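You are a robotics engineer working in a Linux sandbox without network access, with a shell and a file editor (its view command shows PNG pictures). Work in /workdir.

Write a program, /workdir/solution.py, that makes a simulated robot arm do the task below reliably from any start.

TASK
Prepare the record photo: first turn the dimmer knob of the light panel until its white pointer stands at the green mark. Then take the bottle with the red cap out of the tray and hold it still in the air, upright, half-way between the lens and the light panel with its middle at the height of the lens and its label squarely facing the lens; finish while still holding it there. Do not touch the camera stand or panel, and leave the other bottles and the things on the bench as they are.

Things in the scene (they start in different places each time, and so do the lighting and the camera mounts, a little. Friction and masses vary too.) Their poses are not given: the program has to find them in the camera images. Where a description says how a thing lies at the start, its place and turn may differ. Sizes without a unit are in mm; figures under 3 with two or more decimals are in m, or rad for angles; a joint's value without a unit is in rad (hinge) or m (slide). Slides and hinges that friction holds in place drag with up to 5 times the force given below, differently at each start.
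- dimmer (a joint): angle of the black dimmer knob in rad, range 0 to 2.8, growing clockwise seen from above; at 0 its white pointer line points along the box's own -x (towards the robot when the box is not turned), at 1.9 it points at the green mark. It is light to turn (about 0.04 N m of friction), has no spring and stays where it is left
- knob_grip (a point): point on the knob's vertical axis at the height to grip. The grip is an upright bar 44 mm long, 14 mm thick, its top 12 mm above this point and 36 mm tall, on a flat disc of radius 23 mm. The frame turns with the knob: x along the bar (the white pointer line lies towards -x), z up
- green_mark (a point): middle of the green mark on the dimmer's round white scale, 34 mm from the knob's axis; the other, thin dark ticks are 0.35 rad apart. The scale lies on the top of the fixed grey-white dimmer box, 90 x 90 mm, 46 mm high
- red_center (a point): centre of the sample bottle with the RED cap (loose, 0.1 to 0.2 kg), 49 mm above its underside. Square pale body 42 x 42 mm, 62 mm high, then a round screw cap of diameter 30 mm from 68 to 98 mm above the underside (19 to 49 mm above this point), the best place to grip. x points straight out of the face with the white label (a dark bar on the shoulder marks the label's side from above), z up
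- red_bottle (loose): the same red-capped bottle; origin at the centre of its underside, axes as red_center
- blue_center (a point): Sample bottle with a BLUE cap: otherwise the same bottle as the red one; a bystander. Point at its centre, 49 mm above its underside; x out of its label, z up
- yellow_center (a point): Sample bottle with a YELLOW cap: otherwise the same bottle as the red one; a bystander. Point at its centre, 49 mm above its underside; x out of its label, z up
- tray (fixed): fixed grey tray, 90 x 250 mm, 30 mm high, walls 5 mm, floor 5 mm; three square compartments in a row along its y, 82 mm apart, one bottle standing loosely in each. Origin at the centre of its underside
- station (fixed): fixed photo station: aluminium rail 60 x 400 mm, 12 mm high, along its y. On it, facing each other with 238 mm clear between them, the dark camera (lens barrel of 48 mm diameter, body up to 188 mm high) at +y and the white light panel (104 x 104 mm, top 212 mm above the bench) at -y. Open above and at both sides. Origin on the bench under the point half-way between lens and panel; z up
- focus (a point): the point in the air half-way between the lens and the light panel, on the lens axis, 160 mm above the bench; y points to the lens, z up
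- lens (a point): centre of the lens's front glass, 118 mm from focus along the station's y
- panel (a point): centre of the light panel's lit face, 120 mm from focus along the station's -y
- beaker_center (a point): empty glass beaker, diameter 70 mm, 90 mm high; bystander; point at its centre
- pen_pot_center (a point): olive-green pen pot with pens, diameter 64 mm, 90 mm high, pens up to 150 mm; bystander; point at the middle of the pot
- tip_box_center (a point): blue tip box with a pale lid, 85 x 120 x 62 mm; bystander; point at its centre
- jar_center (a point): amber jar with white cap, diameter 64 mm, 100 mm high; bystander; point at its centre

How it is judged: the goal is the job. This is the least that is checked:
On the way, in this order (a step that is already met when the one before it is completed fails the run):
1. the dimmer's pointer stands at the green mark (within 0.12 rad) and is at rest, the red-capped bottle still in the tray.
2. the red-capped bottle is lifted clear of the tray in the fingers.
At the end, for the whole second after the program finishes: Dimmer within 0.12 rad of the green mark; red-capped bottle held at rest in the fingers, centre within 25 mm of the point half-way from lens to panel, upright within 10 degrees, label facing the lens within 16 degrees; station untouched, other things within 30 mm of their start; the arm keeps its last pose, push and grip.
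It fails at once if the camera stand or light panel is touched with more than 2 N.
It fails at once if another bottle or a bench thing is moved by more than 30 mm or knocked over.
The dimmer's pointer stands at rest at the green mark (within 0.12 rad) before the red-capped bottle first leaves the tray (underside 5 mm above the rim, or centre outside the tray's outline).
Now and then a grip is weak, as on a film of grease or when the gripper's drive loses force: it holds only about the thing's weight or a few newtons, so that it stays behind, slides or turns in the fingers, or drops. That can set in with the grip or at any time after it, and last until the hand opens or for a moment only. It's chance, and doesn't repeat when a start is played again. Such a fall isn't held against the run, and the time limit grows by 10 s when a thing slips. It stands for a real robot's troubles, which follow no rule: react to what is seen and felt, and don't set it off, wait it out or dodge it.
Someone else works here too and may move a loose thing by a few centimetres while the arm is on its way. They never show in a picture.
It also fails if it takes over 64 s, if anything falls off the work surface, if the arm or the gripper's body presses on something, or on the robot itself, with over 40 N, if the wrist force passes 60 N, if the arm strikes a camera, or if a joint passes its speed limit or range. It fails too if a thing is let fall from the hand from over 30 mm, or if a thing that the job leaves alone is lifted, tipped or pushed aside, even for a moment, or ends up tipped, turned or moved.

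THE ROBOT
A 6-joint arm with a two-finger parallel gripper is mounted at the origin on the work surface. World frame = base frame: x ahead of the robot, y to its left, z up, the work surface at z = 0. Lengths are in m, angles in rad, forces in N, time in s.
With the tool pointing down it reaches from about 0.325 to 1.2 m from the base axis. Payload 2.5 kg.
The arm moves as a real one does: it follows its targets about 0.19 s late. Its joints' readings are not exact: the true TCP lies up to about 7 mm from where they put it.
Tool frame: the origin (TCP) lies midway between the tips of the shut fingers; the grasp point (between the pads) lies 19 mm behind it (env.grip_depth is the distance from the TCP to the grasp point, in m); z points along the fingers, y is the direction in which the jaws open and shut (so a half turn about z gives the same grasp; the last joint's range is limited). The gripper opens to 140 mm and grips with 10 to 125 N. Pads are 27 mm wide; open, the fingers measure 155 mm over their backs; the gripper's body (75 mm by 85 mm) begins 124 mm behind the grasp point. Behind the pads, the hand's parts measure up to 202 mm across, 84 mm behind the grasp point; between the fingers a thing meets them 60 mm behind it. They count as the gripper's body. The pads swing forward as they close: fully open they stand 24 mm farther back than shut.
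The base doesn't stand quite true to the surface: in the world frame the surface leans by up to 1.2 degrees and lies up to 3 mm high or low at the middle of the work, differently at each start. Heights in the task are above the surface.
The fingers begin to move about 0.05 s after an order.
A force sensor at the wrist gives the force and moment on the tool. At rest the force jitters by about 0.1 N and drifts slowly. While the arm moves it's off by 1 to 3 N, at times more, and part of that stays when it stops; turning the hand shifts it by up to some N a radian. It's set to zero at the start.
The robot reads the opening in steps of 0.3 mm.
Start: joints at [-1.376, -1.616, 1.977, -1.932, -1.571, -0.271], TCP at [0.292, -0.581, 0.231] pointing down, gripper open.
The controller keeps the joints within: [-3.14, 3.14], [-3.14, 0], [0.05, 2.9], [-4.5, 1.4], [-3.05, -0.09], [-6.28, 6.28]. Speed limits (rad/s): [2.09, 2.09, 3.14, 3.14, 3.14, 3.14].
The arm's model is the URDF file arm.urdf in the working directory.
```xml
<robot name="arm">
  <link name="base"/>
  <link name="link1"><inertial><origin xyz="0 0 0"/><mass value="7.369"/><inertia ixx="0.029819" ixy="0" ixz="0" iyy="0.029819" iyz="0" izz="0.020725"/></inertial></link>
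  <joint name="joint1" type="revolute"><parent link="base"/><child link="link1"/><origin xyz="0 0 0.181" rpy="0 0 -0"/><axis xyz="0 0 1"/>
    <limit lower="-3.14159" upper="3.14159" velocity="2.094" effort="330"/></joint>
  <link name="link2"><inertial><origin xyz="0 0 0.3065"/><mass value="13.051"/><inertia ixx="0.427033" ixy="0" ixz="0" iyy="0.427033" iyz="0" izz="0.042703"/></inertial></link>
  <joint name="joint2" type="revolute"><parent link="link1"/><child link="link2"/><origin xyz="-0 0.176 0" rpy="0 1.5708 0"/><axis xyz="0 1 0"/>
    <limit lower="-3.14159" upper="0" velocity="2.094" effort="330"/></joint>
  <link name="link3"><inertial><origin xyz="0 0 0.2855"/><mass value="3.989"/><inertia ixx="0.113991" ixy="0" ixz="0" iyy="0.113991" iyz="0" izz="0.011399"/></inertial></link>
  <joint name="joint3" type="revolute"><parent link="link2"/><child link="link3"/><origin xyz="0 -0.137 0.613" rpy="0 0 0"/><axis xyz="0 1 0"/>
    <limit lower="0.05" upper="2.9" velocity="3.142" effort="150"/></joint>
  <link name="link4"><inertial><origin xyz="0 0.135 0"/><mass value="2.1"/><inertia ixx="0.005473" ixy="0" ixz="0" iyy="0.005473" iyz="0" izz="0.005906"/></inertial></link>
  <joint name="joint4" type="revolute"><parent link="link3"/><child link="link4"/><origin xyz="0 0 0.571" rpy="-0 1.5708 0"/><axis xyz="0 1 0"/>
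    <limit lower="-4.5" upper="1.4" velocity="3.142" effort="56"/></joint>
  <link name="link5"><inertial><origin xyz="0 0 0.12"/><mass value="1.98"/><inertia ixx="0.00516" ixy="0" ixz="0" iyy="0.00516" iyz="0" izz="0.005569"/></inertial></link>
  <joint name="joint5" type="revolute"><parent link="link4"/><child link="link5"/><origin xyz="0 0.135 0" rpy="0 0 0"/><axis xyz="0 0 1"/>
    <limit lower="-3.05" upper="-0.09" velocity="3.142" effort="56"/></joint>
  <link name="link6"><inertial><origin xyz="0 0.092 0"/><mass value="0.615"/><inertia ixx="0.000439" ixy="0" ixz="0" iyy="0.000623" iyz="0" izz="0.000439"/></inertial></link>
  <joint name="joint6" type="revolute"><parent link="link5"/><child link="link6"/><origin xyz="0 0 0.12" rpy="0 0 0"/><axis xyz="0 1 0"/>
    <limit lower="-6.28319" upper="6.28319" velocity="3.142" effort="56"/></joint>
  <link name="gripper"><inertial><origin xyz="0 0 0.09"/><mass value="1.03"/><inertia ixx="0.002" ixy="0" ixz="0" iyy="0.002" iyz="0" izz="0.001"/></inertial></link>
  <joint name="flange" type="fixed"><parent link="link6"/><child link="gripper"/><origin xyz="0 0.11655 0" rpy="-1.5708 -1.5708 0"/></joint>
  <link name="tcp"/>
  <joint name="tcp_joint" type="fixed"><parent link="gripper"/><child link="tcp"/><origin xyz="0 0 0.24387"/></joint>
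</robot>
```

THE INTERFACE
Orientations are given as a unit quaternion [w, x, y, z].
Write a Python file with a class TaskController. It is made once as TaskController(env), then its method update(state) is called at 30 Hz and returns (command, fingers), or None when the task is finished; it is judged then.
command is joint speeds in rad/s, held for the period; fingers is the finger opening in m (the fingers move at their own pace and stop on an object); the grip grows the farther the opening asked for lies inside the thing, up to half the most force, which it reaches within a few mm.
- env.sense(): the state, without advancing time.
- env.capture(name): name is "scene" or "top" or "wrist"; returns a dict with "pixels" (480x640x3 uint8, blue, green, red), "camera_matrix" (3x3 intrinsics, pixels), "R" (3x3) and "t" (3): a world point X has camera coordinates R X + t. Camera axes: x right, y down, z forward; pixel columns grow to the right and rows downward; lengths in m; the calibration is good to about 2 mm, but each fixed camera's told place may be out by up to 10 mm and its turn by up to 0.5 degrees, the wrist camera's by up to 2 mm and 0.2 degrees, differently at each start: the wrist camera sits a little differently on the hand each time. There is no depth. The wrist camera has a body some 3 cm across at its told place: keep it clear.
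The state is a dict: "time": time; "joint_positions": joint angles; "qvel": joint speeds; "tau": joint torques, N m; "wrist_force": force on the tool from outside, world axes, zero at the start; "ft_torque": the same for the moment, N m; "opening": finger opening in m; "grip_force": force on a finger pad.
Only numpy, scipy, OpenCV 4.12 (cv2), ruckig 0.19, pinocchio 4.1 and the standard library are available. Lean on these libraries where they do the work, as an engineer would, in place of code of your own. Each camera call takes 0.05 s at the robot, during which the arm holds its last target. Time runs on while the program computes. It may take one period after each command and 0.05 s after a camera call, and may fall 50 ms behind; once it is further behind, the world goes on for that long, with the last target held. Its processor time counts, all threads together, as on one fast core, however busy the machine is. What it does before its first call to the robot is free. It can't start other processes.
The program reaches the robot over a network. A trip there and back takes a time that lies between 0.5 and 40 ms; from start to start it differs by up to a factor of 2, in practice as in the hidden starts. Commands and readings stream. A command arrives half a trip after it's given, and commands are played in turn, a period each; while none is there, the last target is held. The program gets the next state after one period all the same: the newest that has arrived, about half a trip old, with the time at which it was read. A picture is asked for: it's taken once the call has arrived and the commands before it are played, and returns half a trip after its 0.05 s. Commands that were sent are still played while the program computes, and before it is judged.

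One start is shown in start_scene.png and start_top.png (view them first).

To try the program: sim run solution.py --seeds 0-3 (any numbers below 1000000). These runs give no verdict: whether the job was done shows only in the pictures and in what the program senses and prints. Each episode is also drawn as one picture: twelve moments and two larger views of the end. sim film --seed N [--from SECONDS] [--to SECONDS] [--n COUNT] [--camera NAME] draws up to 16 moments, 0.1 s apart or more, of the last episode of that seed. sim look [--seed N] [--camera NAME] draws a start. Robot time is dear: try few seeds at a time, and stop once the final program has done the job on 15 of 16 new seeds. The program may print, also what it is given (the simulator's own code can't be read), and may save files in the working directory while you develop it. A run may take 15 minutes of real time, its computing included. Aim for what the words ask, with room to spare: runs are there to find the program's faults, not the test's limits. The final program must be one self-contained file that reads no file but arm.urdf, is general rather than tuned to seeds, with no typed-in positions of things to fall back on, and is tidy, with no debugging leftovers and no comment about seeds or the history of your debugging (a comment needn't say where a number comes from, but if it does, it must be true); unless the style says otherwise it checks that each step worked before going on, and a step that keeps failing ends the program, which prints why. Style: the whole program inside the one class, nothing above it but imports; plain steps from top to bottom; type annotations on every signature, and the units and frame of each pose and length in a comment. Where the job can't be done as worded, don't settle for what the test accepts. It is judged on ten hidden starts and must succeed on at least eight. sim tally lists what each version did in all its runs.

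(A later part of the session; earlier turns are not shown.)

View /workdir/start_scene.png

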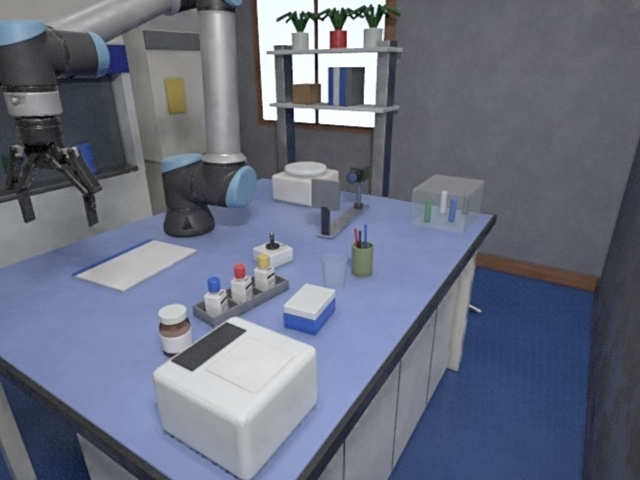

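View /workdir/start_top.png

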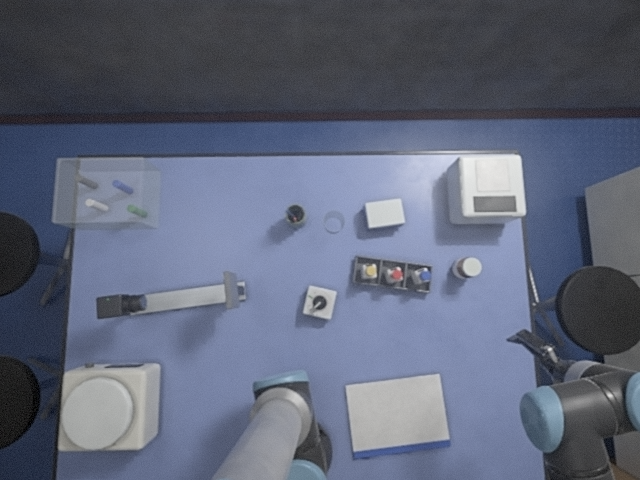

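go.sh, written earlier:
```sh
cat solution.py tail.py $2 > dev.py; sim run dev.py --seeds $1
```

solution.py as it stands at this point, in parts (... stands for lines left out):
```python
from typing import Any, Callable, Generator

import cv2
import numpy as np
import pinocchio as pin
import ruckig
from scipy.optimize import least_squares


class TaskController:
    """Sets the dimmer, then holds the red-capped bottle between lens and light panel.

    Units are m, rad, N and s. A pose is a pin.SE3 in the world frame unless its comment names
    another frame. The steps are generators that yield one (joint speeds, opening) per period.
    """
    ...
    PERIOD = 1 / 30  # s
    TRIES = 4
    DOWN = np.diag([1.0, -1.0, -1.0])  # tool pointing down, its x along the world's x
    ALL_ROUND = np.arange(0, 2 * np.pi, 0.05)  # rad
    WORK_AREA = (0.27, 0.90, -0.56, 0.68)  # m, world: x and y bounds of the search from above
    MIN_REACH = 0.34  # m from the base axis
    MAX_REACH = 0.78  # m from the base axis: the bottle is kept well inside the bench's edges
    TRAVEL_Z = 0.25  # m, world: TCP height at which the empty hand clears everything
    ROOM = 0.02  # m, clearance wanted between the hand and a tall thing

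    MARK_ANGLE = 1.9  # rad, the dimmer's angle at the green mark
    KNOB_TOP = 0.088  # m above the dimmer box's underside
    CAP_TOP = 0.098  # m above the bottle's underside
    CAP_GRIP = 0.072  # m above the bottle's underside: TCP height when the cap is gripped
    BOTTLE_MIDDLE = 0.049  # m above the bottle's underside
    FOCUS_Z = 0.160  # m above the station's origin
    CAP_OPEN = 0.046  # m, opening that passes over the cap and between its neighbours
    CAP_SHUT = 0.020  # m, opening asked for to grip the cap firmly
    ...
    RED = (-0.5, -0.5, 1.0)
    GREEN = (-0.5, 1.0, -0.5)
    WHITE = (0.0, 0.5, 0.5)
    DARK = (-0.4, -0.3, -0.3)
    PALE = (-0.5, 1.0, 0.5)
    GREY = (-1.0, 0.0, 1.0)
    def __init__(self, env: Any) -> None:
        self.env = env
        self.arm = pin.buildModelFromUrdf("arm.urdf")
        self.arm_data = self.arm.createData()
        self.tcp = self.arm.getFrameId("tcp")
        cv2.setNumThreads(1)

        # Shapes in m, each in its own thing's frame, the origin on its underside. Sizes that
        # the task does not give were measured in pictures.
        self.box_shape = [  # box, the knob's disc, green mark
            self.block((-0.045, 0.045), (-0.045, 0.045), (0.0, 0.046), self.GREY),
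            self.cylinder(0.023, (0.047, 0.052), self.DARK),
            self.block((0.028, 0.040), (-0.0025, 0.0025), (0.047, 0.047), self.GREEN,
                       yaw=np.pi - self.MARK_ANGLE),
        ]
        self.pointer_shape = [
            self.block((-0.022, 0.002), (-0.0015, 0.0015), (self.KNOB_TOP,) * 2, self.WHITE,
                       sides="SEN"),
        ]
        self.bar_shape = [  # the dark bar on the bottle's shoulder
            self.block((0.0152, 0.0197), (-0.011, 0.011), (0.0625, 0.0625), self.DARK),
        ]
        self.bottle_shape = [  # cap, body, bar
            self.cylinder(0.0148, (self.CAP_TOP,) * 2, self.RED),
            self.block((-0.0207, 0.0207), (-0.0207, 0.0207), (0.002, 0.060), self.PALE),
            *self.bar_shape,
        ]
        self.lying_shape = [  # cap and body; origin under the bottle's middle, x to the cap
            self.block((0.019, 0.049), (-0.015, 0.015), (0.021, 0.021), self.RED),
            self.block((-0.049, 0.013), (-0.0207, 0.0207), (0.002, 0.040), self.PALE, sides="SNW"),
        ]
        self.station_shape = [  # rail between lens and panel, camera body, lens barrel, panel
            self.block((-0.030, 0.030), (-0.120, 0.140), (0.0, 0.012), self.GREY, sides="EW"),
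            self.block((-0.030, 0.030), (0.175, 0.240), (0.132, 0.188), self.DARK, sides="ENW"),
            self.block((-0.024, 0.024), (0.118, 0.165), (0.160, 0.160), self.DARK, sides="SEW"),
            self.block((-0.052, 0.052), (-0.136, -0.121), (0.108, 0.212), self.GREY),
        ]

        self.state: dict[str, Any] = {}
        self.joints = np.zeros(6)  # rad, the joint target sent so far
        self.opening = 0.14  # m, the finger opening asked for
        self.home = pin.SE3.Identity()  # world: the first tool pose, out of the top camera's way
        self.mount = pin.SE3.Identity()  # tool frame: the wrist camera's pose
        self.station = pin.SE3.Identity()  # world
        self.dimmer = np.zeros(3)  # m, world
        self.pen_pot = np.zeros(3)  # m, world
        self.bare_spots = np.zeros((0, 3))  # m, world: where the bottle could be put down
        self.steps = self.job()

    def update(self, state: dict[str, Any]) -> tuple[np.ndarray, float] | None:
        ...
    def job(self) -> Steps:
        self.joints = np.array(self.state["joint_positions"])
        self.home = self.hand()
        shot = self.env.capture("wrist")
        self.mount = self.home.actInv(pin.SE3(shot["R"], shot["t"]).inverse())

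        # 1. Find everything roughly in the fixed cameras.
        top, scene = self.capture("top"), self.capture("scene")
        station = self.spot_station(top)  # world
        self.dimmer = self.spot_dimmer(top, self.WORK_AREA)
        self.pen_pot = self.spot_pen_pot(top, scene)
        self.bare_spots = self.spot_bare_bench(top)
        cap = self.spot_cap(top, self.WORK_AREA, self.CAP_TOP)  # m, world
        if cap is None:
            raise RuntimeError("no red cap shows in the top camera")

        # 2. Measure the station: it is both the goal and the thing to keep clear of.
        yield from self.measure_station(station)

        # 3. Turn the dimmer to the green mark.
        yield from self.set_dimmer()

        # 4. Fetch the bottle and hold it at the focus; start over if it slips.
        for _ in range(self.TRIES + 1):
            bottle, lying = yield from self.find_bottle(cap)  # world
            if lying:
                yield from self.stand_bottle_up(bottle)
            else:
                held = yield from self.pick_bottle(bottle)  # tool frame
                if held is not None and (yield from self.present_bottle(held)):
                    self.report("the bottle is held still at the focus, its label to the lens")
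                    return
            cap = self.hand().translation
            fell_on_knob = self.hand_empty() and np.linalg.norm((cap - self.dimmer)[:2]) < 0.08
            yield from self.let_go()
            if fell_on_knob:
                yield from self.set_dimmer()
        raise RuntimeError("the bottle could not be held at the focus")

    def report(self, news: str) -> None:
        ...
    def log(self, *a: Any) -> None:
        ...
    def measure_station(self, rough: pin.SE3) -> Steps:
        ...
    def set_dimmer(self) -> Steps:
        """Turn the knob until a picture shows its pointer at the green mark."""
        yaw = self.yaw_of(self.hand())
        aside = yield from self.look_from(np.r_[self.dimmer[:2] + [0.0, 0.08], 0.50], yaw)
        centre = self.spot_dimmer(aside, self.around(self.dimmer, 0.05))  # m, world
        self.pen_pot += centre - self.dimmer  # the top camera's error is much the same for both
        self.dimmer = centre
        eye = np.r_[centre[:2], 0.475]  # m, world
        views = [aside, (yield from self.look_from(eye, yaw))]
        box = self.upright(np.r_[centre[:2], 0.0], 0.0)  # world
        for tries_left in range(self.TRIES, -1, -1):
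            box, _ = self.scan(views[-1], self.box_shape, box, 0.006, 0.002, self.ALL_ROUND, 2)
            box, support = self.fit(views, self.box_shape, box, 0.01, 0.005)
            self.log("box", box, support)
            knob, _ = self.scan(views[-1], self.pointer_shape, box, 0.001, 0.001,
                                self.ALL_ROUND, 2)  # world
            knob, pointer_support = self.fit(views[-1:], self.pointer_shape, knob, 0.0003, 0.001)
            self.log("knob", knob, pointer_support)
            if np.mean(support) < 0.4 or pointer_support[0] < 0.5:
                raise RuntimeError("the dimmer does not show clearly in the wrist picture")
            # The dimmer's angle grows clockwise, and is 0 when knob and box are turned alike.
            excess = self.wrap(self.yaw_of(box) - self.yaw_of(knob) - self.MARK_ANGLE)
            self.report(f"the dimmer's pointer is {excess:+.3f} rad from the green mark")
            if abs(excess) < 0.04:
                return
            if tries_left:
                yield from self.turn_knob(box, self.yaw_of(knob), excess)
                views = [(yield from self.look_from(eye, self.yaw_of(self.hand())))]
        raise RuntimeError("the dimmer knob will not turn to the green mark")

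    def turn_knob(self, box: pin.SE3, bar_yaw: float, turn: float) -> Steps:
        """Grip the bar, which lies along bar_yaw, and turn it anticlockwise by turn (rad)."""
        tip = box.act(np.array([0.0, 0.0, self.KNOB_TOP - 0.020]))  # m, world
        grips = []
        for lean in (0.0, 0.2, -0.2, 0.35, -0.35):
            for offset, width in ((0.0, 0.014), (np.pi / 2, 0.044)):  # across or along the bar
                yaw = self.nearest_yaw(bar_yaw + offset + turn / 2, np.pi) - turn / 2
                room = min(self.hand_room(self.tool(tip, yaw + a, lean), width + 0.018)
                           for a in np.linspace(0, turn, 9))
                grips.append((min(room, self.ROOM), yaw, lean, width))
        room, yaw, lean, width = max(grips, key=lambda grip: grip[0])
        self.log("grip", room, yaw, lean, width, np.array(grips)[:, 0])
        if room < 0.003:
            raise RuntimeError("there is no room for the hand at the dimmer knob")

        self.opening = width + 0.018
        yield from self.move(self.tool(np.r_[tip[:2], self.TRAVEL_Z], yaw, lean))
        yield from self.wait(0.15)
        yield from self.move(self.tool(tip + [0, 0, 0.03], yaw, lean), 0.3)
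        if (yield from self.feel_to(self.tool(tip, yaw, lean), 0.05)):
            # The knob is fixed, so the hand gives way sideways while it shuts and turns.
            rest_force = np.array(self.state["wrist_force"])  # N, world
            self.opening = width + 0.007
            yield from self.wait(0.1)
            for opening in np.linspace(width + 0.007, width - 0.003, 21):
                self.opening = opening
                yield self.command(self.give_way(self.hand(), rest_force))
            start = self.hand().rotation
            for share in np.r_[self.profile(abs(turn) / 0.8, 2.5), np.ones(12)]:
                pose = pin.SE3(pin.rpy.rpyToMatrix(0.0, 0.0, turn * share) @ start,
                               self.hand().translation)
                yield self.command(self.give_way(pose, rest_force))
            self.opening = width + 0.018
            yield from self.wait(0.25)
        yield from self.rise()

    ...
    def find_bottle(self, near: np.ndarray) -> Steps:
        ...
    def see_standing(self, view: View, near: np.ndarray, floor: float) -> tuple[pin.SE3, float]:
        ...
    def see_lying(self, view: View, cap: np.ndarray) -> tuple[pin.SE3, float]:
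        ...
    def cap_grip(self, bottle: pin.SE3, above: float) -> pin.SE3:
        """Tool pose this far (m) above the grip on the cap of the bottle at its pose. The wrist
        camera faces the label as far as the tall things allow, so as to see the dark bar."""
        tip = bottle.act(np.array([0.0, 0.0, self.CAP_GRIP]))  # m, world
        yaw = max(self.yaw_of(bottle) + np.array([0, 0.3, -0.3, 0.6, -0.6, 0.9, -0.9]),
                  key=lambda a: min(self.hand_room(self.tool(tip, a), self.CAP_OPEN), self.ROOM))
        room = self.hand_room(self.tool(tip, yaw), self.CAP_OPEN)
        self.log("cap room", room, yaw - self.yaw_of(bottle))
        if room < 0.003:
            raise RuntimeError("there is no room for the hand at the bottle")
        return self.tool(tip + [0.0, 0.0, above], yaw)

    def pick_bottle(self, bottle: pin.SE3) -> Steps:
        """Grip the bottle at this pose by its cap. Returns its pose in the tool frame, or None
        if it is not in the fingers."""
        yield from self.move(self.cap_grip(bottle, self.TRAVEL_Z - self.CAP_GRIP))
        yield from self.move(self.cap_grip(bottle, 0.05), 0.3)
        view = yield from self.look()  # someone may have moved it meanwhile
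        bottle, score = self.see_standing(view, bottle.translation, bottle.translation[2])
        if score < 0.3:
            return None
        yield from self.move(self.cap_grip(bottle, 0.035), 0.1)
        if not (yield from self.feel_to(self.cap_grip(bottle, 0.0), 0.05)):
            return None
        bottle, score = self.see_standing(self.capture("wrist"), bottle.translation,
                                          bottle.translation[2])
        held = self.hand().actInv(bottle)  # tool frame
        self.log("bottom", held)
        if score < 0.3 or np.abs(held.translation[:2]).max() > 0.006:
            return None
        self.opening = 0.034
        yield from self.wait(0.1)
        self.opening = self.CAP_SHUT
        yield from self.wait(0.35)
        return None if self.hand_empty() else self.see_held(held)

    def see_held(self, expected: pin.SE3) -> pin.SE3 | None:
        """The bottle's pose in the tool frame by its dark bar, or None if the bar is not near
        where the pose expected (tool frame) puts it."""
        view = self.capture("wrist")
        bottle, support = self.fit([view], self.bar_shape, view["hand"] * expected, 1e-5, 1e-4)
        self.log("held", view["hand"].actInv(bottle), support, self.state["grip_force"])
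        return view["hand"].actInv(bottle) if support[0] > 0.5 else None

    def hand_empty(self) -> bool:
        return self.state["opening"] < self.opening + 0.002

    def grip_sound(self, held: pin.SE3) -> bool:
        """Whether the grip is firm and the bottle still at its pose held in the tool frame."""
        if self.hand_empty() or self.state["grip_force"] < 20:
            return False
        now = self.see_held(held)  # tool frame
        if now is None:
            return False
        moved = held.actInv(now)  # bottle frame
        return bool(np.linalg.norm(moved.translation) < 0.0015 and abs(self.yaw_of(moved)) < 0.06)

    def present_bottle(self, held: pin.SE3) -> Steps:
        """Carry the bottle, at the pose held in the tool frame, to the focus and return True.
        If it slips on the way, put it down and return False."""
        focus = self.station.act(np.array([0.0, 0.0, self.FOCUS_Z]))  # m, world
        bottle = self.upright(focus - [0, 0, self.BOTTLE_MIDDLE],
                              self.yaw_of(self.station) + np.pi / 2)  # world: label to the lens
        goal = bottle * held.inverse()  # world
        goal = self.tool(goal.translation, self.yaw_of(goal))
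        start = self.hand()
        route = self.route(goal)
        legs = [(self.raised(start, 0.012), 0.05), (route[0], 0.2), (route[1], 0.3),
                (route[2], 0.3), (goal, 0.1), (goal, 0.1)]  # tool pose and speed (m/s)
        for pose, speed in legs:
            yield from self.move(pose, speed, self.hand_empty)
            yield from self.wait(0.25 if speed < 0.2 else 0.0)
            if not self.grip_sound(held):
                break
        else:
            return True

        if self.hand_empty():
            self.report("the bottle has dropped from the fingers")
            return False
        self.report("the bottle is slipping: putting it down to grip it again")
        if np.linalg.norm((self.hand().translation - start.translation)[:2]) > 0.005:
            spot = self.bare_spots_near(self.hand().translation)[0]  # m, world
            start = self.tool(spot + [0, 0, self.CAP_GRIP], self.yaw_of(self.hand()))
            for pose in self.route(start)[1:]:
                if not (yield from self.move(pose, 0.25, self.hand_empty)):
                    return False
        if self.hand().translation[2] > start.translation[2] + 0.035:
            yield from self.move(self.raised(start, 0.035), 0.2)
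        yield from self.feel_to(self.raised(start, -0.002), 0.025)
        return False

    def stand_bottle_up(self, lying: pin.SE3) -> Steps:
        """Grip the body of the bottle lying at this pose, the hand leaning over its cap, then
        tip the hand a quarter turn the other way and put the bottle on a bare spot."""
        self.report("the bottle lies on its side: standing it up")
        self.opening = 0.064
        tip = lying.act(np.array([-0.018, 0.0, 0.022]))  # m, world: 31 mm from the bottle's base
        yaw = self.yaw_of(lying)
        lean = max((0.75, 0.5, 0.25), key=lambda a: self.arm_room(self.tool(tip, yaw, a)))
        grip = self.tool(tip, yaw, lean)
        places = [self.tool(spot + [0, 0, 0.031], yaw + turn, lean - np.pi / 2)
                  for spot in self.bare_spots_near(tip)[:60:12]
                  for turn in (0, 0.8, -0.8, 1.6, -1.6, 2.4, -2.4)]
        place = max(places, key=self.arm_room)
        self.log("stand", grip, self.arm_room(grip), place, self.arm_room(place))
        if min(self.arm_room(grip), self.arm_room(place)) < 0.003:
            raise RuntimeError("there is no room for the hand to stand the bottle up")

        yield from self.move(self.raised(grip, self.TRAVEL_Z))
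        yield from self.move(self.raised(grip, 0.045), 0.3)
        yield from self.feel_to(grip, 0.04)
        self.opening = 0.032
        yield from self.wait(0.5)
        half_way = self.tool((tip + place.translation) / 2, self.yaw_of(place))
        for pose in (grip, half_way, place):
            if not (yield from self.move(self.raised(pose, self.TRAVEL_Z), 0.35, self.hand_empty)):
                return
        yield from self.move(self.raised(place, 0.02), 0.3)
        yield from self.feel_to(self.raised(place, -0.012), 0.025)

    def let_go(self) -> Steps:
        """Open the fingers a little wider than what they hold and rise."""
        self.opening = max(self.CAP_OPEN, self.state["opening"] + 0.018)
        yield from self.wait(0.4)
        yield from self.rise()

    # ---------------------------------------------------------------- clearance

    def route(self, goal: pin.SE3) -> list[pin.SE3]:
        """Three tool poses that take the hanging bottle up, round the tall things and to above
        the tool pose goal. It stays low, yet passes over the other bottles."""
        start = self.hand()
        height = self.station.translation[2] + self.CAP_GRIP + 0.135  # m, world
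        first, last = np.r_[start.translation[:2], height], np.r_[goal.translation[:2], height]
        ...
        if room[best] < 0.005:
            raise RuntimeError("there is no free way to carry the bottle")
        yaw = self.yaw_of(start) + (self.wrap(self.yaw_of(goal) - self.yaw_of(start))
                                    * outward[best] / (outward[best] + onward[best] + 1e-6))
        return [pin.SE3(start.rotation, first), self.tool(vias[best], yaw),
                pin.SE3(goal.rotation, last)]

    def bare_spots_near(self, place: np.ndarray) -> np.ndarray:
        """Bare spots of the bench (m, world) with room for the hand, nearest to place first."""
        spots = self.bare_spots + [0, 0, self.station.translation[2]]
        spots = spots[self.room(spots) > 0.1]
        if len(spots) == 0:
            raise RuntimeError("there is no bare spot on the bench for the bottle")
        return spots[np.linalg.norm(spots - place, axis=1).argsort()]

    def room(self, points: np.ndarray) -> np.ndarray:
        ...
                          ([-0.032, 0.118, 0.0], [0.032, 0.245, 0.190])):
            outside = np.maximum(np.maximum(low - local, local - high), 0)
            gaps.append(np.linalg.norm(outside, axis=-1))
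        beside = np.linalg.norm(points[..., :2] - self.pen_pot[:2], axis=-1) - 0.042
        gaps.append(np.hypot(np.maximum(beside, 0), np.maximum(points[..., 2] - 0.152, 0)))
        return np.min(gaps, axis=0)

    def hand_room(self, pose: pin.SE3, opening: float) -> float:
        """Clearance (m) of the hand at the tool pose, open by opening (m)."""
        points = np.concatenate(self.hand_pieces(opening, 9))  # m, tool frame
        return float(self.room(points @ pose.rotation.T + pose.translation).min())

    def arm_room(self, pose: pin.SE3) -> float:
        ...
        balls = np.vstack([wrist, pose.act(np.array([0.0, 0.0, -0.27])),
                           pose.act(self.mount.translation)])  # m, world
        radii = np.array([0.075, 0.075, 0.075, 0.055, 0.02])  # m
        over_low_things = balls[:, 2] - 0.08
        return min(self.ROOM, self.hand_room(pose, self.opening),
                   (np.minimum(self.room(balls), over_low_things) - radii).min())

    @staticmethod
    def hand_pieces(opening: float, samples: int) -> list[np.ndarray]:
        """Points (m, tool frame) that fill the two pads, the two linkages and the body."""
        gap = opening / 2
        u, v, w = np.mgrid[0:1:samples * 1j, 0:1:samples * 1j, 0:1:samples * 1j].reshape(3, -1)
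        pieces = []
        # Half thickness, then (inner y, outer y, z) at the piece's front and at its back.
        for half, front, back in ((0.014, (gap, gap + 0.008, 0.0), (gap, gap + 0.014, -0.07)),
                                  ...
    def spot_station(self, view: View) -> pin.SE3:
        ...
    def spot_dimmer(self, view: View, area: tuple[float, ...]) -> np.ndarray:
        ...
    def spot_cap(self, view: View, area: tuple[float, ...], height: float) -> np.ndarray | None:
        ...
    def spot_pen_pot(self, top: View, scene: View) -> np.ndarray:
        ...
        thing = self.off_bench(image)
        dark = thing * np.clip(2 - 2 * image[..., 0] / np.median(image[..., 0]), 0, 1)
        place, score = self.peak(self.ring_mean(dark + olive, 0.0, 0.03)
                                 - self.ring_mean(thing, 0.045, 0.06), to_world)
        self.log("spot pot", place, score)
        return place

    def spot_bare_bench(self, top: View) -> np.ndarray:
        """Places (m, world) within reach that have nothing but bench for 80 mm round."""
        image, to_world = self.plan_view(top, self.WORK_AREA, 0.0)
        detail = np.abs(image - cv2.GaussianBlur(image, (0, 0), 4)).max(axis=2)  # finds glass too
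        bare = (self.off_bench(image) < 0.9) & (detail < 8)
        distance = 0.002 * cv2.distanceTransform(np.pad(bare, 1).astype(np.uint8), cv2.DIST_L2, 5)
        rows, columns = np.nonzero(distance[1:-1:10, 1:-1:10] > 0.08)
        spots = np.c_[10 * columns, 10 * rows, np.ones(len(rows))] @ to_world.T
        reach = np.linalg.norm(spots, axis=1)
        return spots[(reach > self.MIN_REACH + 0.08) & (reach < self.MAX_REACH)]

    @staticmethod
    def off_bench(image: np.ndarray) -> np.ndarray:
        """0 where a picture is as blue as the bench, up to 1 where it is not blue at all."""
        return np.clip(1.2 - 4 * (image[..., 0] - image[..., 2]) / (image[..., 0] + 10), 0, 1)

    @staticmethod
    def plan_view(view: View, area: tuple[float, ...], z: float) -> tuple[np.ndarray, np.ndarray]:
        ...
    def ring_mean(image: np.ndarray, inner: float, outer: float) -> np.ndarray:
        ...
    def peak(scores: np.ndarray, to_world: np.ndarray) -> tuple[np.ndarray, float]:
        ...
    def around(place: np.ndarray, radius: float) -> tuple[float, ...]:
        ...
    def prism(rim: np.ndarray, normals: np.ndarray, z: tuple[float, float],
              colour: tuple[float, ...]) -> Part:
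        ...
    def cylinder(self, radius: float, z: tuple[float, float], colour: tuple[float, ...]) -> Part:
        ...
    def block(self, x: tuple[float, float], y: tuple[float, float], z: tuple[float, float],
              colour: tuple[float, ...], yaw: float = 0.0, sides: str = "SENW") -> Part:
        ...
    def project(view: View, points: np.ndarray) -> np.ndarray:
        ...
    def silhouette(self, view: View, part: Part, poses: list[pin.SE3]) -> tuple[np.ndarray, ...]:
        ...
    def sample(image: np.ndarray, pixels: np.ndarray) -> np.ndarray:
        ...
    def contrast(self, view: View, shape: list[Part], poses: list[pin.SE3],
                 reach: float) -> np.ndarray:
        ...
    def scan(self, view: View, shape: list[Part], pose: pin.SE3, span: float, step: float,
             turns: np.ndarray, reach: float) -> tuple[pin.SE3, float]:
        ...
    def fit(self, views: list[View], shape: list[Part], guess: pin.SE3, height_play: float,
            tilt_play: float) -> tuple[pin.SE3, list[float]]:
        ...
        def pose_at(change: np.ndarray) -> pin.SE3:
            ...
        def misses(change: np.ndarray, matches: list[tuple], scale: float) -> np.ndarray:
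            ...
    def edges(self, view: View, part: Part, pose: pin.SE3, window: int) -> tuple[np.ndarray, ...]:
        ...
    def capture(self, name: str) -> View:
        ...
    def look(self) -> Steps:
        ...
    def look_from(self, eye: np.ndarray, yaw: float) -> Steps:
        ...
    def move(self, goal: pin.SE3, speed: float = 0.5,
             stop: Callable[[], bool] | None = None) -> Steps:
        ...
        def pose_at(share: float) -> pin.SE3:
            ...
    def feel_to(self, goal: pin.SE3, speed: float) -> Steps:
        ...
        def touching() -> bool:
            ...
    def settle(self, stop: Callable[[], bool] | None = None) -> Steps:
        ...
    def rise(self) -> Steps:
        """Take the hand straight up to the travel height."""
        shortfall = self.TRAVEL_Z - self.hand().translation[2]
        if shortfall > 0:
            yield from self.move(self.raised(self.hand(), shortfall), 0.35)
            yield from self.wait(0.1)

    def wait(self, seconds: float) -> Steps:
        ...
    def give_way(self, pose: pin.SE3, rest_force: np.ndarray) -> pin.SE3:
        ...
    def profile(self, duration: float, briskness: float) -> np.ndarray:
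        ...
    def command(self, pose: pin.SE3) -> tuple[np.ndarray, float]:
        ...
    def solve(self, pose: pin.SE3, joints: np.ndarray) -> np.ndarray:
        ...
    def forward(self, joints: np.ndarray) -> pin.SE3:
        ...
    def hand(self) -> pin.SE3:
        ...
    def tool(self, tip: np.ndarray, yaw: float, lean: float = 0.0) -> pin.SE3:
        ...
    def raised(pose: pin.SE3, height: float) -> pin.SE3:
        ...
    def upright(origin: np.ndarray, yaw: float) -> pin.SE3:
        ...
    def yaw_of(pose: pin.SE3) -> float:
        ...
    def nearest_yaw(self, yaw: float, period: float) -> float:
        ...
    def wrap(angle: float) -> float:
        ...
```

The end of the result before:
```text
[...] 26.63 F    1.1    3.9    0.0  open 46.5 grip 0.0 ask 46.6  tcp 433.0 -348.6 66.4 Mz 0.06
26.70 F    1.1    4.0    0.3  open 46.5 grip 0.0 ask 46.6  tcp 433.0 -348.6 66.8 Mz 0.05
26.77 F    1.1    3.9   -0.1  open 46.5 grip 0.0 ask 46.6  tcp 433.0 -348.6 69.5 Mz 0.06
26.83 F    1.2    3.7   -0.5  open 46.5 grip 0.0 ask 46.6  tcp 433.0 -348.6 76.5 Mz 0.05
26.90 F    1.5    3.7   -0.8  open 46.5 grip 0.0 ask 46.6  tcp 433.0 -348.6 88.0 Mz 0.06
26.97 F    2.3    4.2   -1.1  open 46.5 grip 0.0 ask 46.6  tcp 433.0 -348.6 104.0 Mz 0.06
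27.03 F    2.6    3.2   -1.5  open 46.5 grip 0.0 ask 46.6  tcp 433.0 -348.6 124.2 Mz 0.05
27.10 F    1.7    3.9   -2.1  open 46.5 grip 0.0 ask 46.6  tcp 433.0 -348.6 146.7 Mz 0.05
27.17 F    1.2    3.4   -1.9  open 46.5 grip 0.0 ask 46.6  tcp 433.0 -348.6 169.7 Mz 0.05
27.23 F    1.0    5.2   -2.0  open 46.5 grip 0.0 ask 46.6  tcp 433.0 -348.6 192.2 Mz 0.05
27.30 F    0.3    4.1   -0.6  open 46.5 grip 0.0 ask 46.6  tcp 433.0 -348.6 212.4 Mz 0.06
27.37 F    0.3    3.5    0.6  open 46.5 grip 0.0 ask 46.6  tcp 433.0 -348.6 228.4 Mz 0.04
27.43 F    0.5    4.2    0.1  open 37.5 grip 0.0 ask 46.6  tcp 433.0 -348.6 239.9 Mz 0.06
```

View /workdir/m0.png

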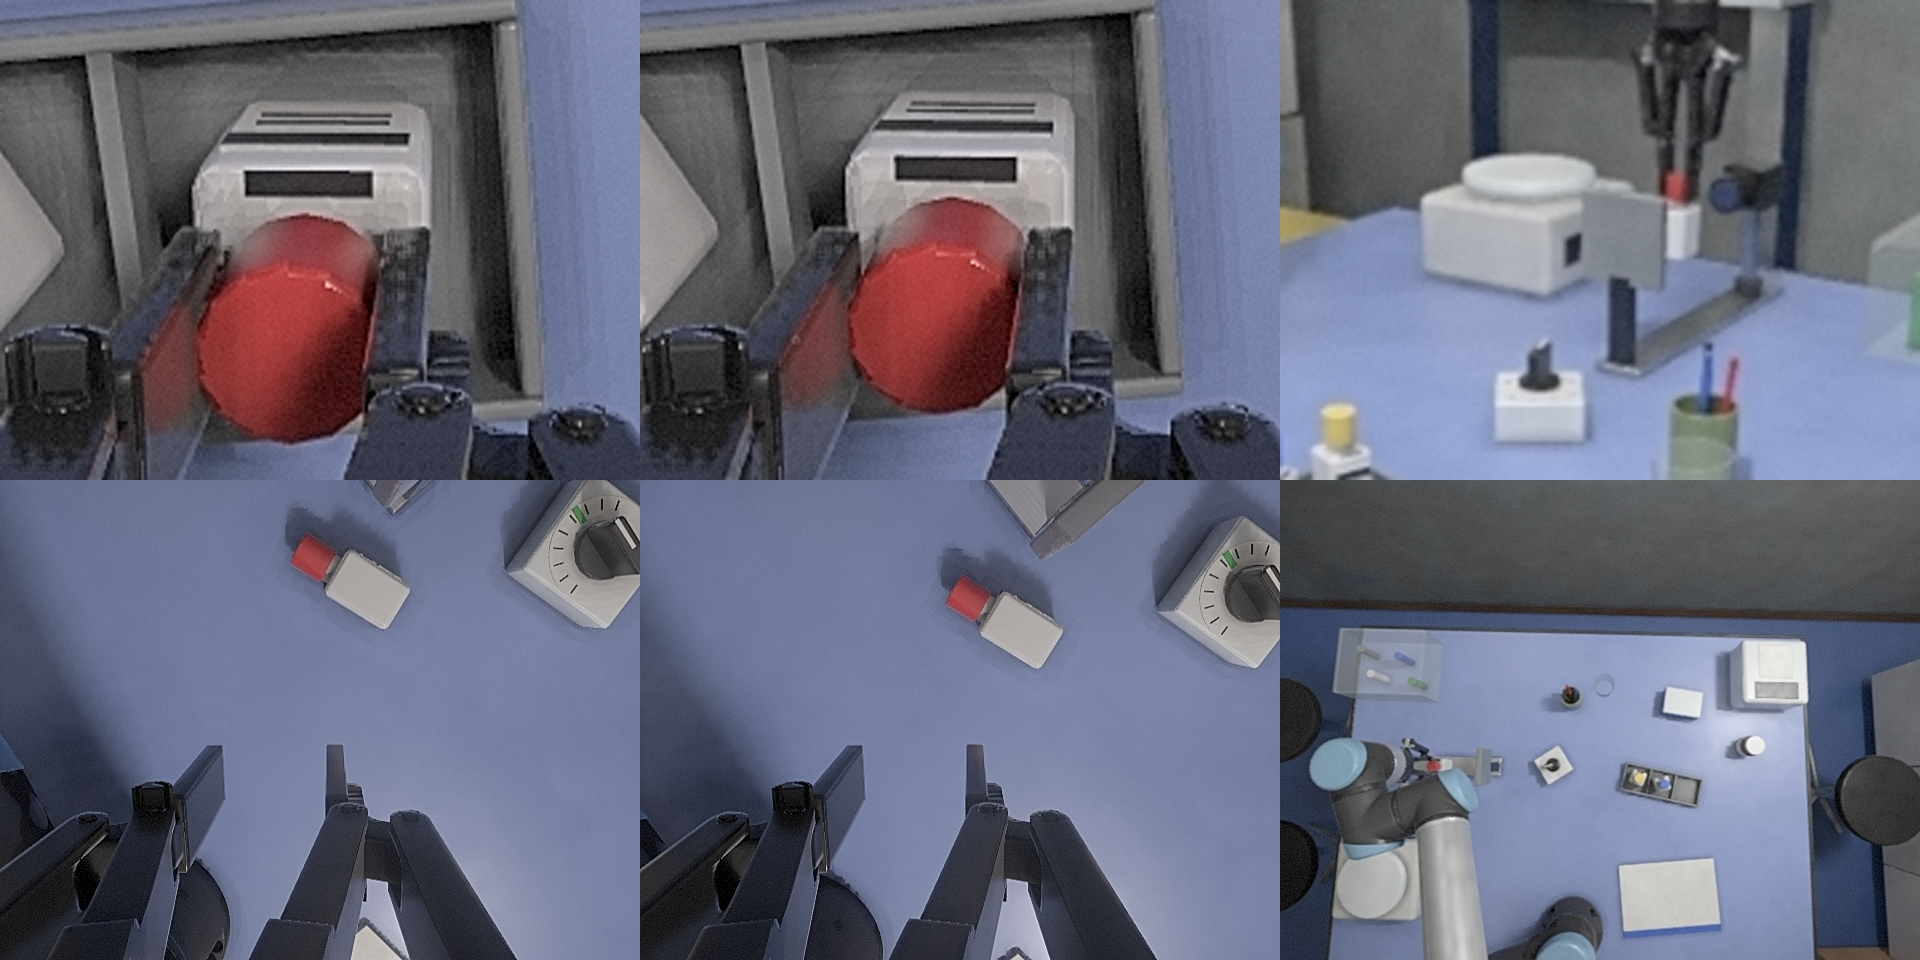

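```bash
cd /workdir; python - <<'E'
exec(open('ed.py').read())
rep("from scipy.optimize import least_squares\n","from scipy.optimize import least_squares\nfrom scipy.spatial import KDTree\n")
rep("        self.bare_spots = np.zeros((0, 3))  # m, world: where the bottle could be put down\n","        self.clutter = KDTree(np.zeros((1, 2)))  # m, world xy: outlines of the low things\n")
rep("        self.bare_spots = self.spot_bare_bench(top)\n","        clutter = self.spot_clutter(top, station)  # m, world xy\n")
rep('''        yield from self.measure_station(station)
''','''        yield from self.measure_station(station)
        drift = self.station.translation - station.translation  # m, world: top camera's error
        self.pen_pot += drift
        self.clutter = KDTree(clutter + drift[:2])
''')
rep("        self.pen_pot += centre - self.dimmer  # the top camera's error is much the same for both\n","")
rep("self.KNOB_TOP - 0.020","self.KNOB_TOP - 0.018")
between("    def spot_bare_bench","    @staticmethod\n    def off_bench",'''    def spot_clutter(self, top: View, station: pin.SE3) -> np.ndarray:
        """Points (m, world xy) on all that is neither bench nor the station at its pose."""
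        image, to_world = self.plan_view(top, self.WORK_AREA, 0.04)
        detail = np.abs(image - cv2.GaussianBlur(image, (0, 0), 4)).max(axis=2)  # finds glass too
        rows, columns = np.nonzero(((self.off_bench(image) > 0.9) | (detail > 8))[::2, ::2])
        points = np.c_[2 * columns, 2 * rows, np.ones(len(rows))] @ to_world.T  # m, world
        x, y, _ = ((points - station.translation) @ station.rotation).T  # m, station frame
        return points[(np.abs(x) > 0.08) | (y < -0.165) | (y > 0.35), :2]

''')
between("    def bare_spots_near","    def hand_room",'''    def bare_spots(self, near: np.ndarray, radius: float) -> np.ndarray:
        """Spots of the bench (m, world) bare for radius (m) all round, the nearest first."""
        grid = np.mgrid[-0.3:0.31:0.02, -0.3:0.31:0.02, 0:1].reshape(3, -1).T
        spots = np.r_[near[:2], self.station.translation[2]] + grid
        x0, x1, y0, y1 = self.WORK_AREA
        x, y, _ = ((spots - self.station.translation) @ self.station.rotation).T  # station frame
        reach = np.linalg.norm(spots, axis=1)
        bare = (np.all((spots[:, :2] > [x0 + radius, y0 + radius])
                       & (spots[:, :2] < [x1 - radius, y1 - radius]), axis=1)
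                & (reach > self.MIN_REACH + 0.03) & (reach < self.MAX_REACH)
                & ((np.abs(x) > 0.03 + radius) | (y < -0.15 - radius))
                & (self.clutter.query(spots[:, :2])[0] > radius) & (self.room(spots) > 0.08))
        if not bare.any():
            raise RuntimeError("there is no bare spot on the bench for the bottle")
        return spots[bare][np.linalg.norm(grid[bare], axis=1).argsort()]

    def room(self, points: np.ndarray, from_above: bool = True) -> np.ndarray:
        """Distance (m) from points (m, world) to the nearest tall thing: panel, camera, pens.
        For what comes from above, the space under the panel counts as taken."""
        local = (points - self.station.translation) @ self.station.rotation  # m, station frame
        gaps = []
        for low, high in (([-0.052, -0.138, 0.0 if from_above else 0.106], [0.052, -0.120, 0.212]),
                          ([-0.018, -0.142, 0.0], [0.018, -0.118, 0.110]),
                          ([-0.032, 0.118, 0.0], [0.032, 0.245, 0.190])):
            outside = np.maximum(np.maximum(low - local, local - high), 0)
            gaps.append(np.linalg.norm(outside, axis=-1))
        beside = np.linalg.norm(points[..., :2] - self.pen_pot[:2], axis=-1) - 0.042
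        gaps.append(np.hypot(np.maximum(beside, 0), np.maximum(points[..., 2] - 0.152, 0)))
        return np.min(gaps, axis=0)

''')
between("    def hand_room","    @staticmethod\n    def hand_pieces",'''    def hand_room(self, pose: pin.SE3, opening: float, from_above: bool = True) -> float:
        """Clearance (m, ROOM at most) of the hand at the tool pose, open by opening (m)."""
        points = np.concatenate(self.hand_pieces(opening, 9))  # m, tool frame
        points = points @ pose.rotation.T + pose.translation  # m, world
        return min(float(self.room(points, from_above).min()), self.ROOM)

    def leaning_room(self, pose: pin.SE3, run_in: float) -> float:
        """Clearance (m, ROOM at most) of hand, wrist camera and wrist at a leaning tool pose
        that is reached from above and, for the last run_in (m), along the fingers."""
        ways = [self.backed(pose, back) for back in np.linspace(0.0, run_in, 5 if run_in else 1)]
        rooms = [self.hand_room(way, self.opening, way is ways[-1]) for way in ways]
        for way in (ways[-1], pose):
            try:
                self.forward(self.solve(way, self.joints))
            except RuntimeError:
                return -1.0
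            balls = np.array([self.arm_data.oMi[joint].translation for joint in (4, 5, 6)]
                             + [self.backed(way, 0.27).translation,
                                way.act(self.mount.translation)])  # m, world
            radii = np.array([0.075, 0.075, 0.075, 0.055, 0.02])  # m
            rooms.append((np.minimum(self.room(balls), balls[:, 2] - 0.08) - radii).min())
        # Low things are known only roughly, so they lower the figure without ruling a pose out.
        points = np.concatenate(self.hand_pieces(self.opening, 4)[2:]) @ pose.rotation.T
        points += pose.translation  # m, world
        low = np.hypot(self.clutter.query(points[:, :2])[0], np.maximum(points[:, 2] - 0.1, 0))
        return min(*rooms, 0.005 + low.min() / 2)

''')
rep("key=lambda a: min(self.hand_room(self.tool(tip, a), self.CAP_OPEN), self.ROOM))","key=lambda a: self.hand_room(self.tool(tip, a), self.CAP_OPEN))")
rep("grips.append((min(room, self.ROOM), yaw","grips.append((room, yaw")
rep('''    @staticmethod
    def upright(''','''    @staticmethod
    def backed(pose: pin.SE3, distance: float) -> pin.SE3:
        """The tool pose drawn back along the fingers by distance (m)."""
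        return pin.SE3(pose.rotation, pose.act(np.array([0.0, 0.0, -distance])))

    @staticmethod
    def upright(''')
between("    def hand_empty","    def let_go",'''    def hand_empty(self) -> bool:
        return self.state["opening"] < self.opening + 0.002

    def grip_weak(self) -> bool:
        return self.state["grip_force"] < 45  # N; a sound grip gives about 60

    def grip_sound(self, held: pin.SE3) -> bool:
        """Whether the grip is firm and the bottle still at its pose held in the tool frame."""
        now = None if self.grip_weak() else self.see_held(held)  # tool frame
        if now is None:
            return False
        moved = held.actInv(now)  # bottle frame
        return bool(np.linalg.norm(moved.translation) < 0.002 and abs(self.yaw_of(moved)) < 0.07)

    def present_bottle(self, held: pin.SE3) -> Steps:
        """Carry the bottle, at the pose held in the tool frame, to the focus and return True.
        If it slips on the way, put it down and return False."""
        focus = self.station.act(np.array([0.0, 0.0, self.FOCUS_Z]))  # m, world
        bottle = self.upright(focus - [0, 0, self.BOTTLE_MIDDLE],
                              self.yaw_of(self.station) + np.pi / 2)  # world: label to the lens
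        goal = bottle * held.inverse()  # world
        goal = self.tool(goal.translation, self.yaw_of(goal))
        start = self.hand()  # world
        up, via, over = self.route(goal)  # world
        for pose, speed, pause in ((self.raised(start, 0.012), 0.05, 0.15), (up, 0.25, 0.0),
                                   (via, 0.3, 0.0), (over, 0.3, 0.0), (goal, 0.1, 0.5)):
            if (yield from self.move(pose, speed, self.grip_weak)):
                yield from self.wait(pause)
            if not self.grip_sound(held):
                yield from self.put_down(start)
                return False
        return True

    def put_down(self, start: pin.SE3) -> Steps:
        """Set the slipping bottle down: where it was gripped at the tool pose start if it is
        still above that place, otherwise on the nearest bare spot."""
        self.report("the bottle slips: putting it down to grip it again")
        here, place = self.hand(), start  # world
        if np.linalg.norm((here.translation - start.translation)[:2]) > 0.05:
            spot = self.bare_spots(here.translation, 0.05)[0]  # m, world
            place = self.tool(spot + [0, 0, self.CAP_GRIP], self.yaw_of(here))
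        legs = []
        if np.linalg.norm((here.translation - place.translation)[:2]) > 0.002:
            legs += self.route(place)[1:]
        if here.translation[2] > place.translation[2] + 0.03:
            legs.append(self.raised(place, 0.03))
        for pose in legs:
            if not (yield from self.move(pose, 0.3, self.hand_empty)):
                self.report("the bottle has dropped from the fingers")
                return
        yield from self.feel_to(self.raised(place, -0.002), 0.025)

    def stand_bottle_up(self, lying: pin.SE3) -> Steps:
        """Grip the body of the bottle lying at this pose, the hand leaning over its cap, then
        tip the hand a quarter turn the other way and put the bottle on a bare spot."""
        self.report("the bottle lies on its side: standing it up")
        self.opening = 0.062
        tip = lying.act(np.array([-0.018, 0.0, 0.022]))  # m, world: 31 mm from the bottle's base
        yaw = self.yaw_of(lying)
        room, lean, run_in = max(
            ((self.leaning_room(self.tool(tip, yaw, lean), run_in), lean, run_in)
             for lean in (0.75, 0.95, 0.5, 0.25) for run_in in (0.05, 0.13)), key=lambda c: c[0])
        grip = self.tool(tip, yaw, lean)  # world
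        places = [self.tool(spot + [0, 0, 0.031], yaw + turn, lean - np.pi / 2)
                  for spot in self.bare_spots(tip, 0.07)[:40:8]
                  for turn in (0, 0.8, -0.8, 1.6, -1.6, 2.4, -2.4)]  # world
        place = max(places, key=lambda pose: self.leaning_room(pose, 0.0))
        self.log("stand", grip, room, run_in, place, self.leaning_room(place, 0.0))
        if min(room, self.leaning_room(place, 0.0)) < 0.003:
            raise RuntimeError("there is no room for the hand to stand the bottle up")

        entry = self.backed(grip, run_in)  # world
        yield from self.move(self.aloft(entry))
        yield from self.move(entry, 0.3)
        yield from self.move(self.backed(grip, 0.04), 0.2)
        yield from self.feel_to(grip, 0.04)
        self.opening = 0.032
        yield from self.wait(0.45)
        half_way = self.tool((entry.translation + place.translation) / 2, self.yaw_of(place))
        for pose in (entry, self.aloft(entry), self.aloft(half_way), self.aloft(place),
                     self.raised(place, 0.02)):
            if not (yield from self.move(pose, 0.35, self.hand_empty)):
                return
        yield from self.feel_to(self.raised(place, -0.012), 0.025)

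''')
rep('''    @staticmethod
    def backed(''','''    def aloft(self, pose: pin.SE3) -> pin.SE3:
        """The tool pose moved up or down to the travel height."""
        return self.raised(pose, self.TRAVEL_Z - pose.translation[2])

    @staticmethod
    def backed(''')
between("        shortfall =","    def wait",'''        if self.hand().translation[2] < self.TRAVEL_Z:
            yield from self.move(self.aloft(self.hand()), 0.35)
            yield from self.wait(0.1)

''')
rep("self.move(self.tool(np.r_[tip[:2], self.TRAVEL_Z], yaw, lean))","self.move(self.aloft(self.tool(tip, yaw, lean)))")
rep("self.move(self.cap_grip(bottle, self.TRAVEL_Z - self.CAP_GRIP))","self.move(self.aloft(self.cap_grip(bottle, 0.0)))")
rep('''self.move(
                    pin.SE3(self.home.rotation, np.r_[self.home.translation[:2], self.TRAVEL_Z]))''',"self.move(self.aloft(self.home))")
rep("TRAVEL_Z = 0.25 ","TRAVEL_Z = 0.26 ")
rep("0.475]","0.485]")
rep("if score < 0.3 or np.abs(held","if score < 0.2 or np.abs(held")
save()
E
bash go.sh 111-113 inj.py > o.txt; grep -vE "spot|cap room|held xyz|top station|box|knob xyz| grip 0|dimmer's" o.txt
```

```text
seed 111: ran (44.03 s, 1.06 s of it while the program computed)
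  peaks (forces smoothed over 0.04 s; joint_speed as a share of its limit): {'wrist_N': 8.96, 'joint_speed': 0.59}
  printed:
    d/run_1799217334970.pkl
      5.3 [v3] station xyz[456.2 307.5  -5.6] rpy[-0.1  0.4  4.3] [0.5   0.883 0.567 0.45 ]
      18.3 [v7] standing xyz[ 541.7 -259.7    0.2] rpy[ -0.   -0.  -25.5] [1. 1. 1.] 0.849
      18.3 [v7] lying xyz[ 530.7 -287.3   -5.1] rpy[-0.   0.  71.7] [0.375 0.188] 0.349
      20.8 [v8] standing xyz[ 541.4 -260.9    2.7] rpy[  0.    0.1 -24.9] [0.85  0.684 1.   ] 0.621
      22.9 [v9] standing xyz[ 541.3 -260.8    3. ] rpy[ -0.1   0.  -25.7] [0.821 0.618 1.   ] 0.576
      22.9 [v9] bottom xyz[-0.2 -0.  71.7] rpy[179.9  -0.    0.8]
      23.5 [v10] via [0.324 0.198 0.201] 0.038 0.138
    26.7 s: the bottle slips: putting it down to grip it again
    27.2 s: the bottle has dropped from the fingers
      31.0 [v14] standing xyz[304.9 229.8  -8.9] rpy[  -0.     0.  -151.6] [0.35  0.025 0.25 ] -0.019
      31.0 [v14] lying xyz[324.2 202.7  -6. ] rpy[  0.1   0.1 125.9] [0.925 0.812] 0.933
    31.0 s: the bottle lies on its side: standing it up
      31.0 [v14] stand xyz[334.7 188.1  16. ] rpy[-180.    43.   125.9] 0.020 0.050 xyz[354.7 248.1  25.4] rpy[-180.   -47.   -11.6] 0.020
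    Stopped at 42.7 s: the arm cannot reach [0.355 0.248 0.015]
seed 112: ran (32.57 s, 1.07 s of it while the program computed)
  peaks (forces smoothed over 0.04 s; joint_speed as a share of its limit): {'wrist_N': 19.37, 'joint_speed': 0.59}
  printed:
    d/run_1799217334971.pkl
      4.9 [v3] station xyz[465.8 221.  -11.7] rpy[ -0.3  -0.3 -10.4] [0.688 0.817 0.717 0.638]
      18.8 [v7] standing xyz[ 562.8 -132.9   -5.7] rpy[-0.  -0.  97.9] [1. 1. 1.] 0.814
      18.8 [v7] lying xyz[ 576.3 -166.8  -11.4] rpy[  0.   -0.  113.5] [0.35  0.188] 0.376
      21.4 [v8] standing xyz[ 562.7 -132.1   -3.4] rpy[-0.1  0.  98.4] [0.975 0.744 1.   ] 0.733
      23.4 [v9] standing xyz[ 562.  -133.1   -4.4] rpy[-0.   0.  97.5] [0.868 0.529 1.   ] 0.634
      23.4 [v9] bottom xyz[-0.9 -0.7 73. ] rpy[180.  -0.   1.]
      24.1 [v10] via [0.563 0.12  0.195] 0.037 0.143
    27.4 s: the bottle slips: putting it down to grip it again
      27.4 [v13] via [0.57  0.124 0.195] 0.042 0.268
    27.8 s: the bottle has dropped from the fingers
      31.0 [v15] standing xyz[459.2 124.7 -14.2] rpy[  -0.    -0.  -120.5] [0.375 0.125 0.325] -0.002
      31.0 [v15] lying xyz[492.6 119.  -12. ] rpy[  0.    0.1 168.8] [1. 1.] 0.963
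    31.0 s: the bottle lies on its side: standing it up
      31.0 [v15] stand xyz[510.2 115.5  10. ] rpy[180.   14.3 168.8] 0.000 0.050 xyz[570.2 135.5  19.3] rpy[-180.   -75.7  168.8] -0.049
    Stopped at 31.0 s: there is no room for the hand to stand the bottle up
seed 113: stopped at 43.68 s: the force at the wrist passed 60 N (43.68 s, 1.11 s of it while the program computed)
  peaks (forces smoothed over 0.04 s; joint_speed as a share of its limit): {'wrist_N': 60.46, 'joint_speed': 0.59}
  printed:
    d/run_1799217334970.pkl
      5.2 [v3] station xyz[494.2 280.8   1. ] rpy[-0.   0.6  2.9] [0.984 0.933 0.617 0.688]
      18.6 [v7] standing xyz[ 480.  -229.9    1.5] rpy[ 0.1 -0.  20.6] [0.85 1.   1.  ] 0.837
      18.6 [v7] lying xyz[ 478.8 -264.     1.3] rpy[ 0.1  0.  90.6] [0.5   0.344] 0.446
      21.8 [v8] standing xyz[ 485.  -229.6    1.5] rpy[ 0.2  0.  21. ] [0.65  0.744 1.   ] 0.774
      23.8 [v9] standing xyz[ 484.3 -229.7    1. ] rpy[ 0.1 -0.  21.8] [0.7   0.697 0.975] 0.691
      23.8 [v9] bottom xyz[-0.7 -0.4 72.5] rpy[-179.9    0.    -0.8]
      24.4 [v10] via [0.365 0.176 0.208] 0.037 0.091
    27.6 s: the bottle slips: putting it down to grip it again
      27.6 [v12] via [0.372 0.119 0.208] 0.042 0.195
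    28.1 s: the bottle has dropped from the fingers
      31.5 [v14] standing xyz[259.8 215.4  -2.7] rpy[-0.   0.  47.3] [0.375 0.    0.75 ] -0.031
      31.5 [v14] lying xyz[284.5 194.4   1. ] rpy[  0.    0.1 137.7] [0.95  0.938] 0.982
    31.5 s: the bottle lies on its side: standing it up
      31.5 [v14] stand xyz[297.8 182.3  23. ] rpy[180.   43.  137.7] 0.020 0.050 xyz[357.8 182.3  32. ] rpy[180.  -47.   91.9] 0.020
      43.6 [v14] touch [-8.21  -2.539 43.424] xyz[357.9 182.4  38.3] rpy[180.  -47.1  91.9]
seed 111 drawn, picture: /workdir/pics/film_19_111.png
seed 112 drawn, picture: /workdir/pics/film_19_112.png
seed 113 drawn, picture: /workdir/pics/film_19_113.png
3 run
```

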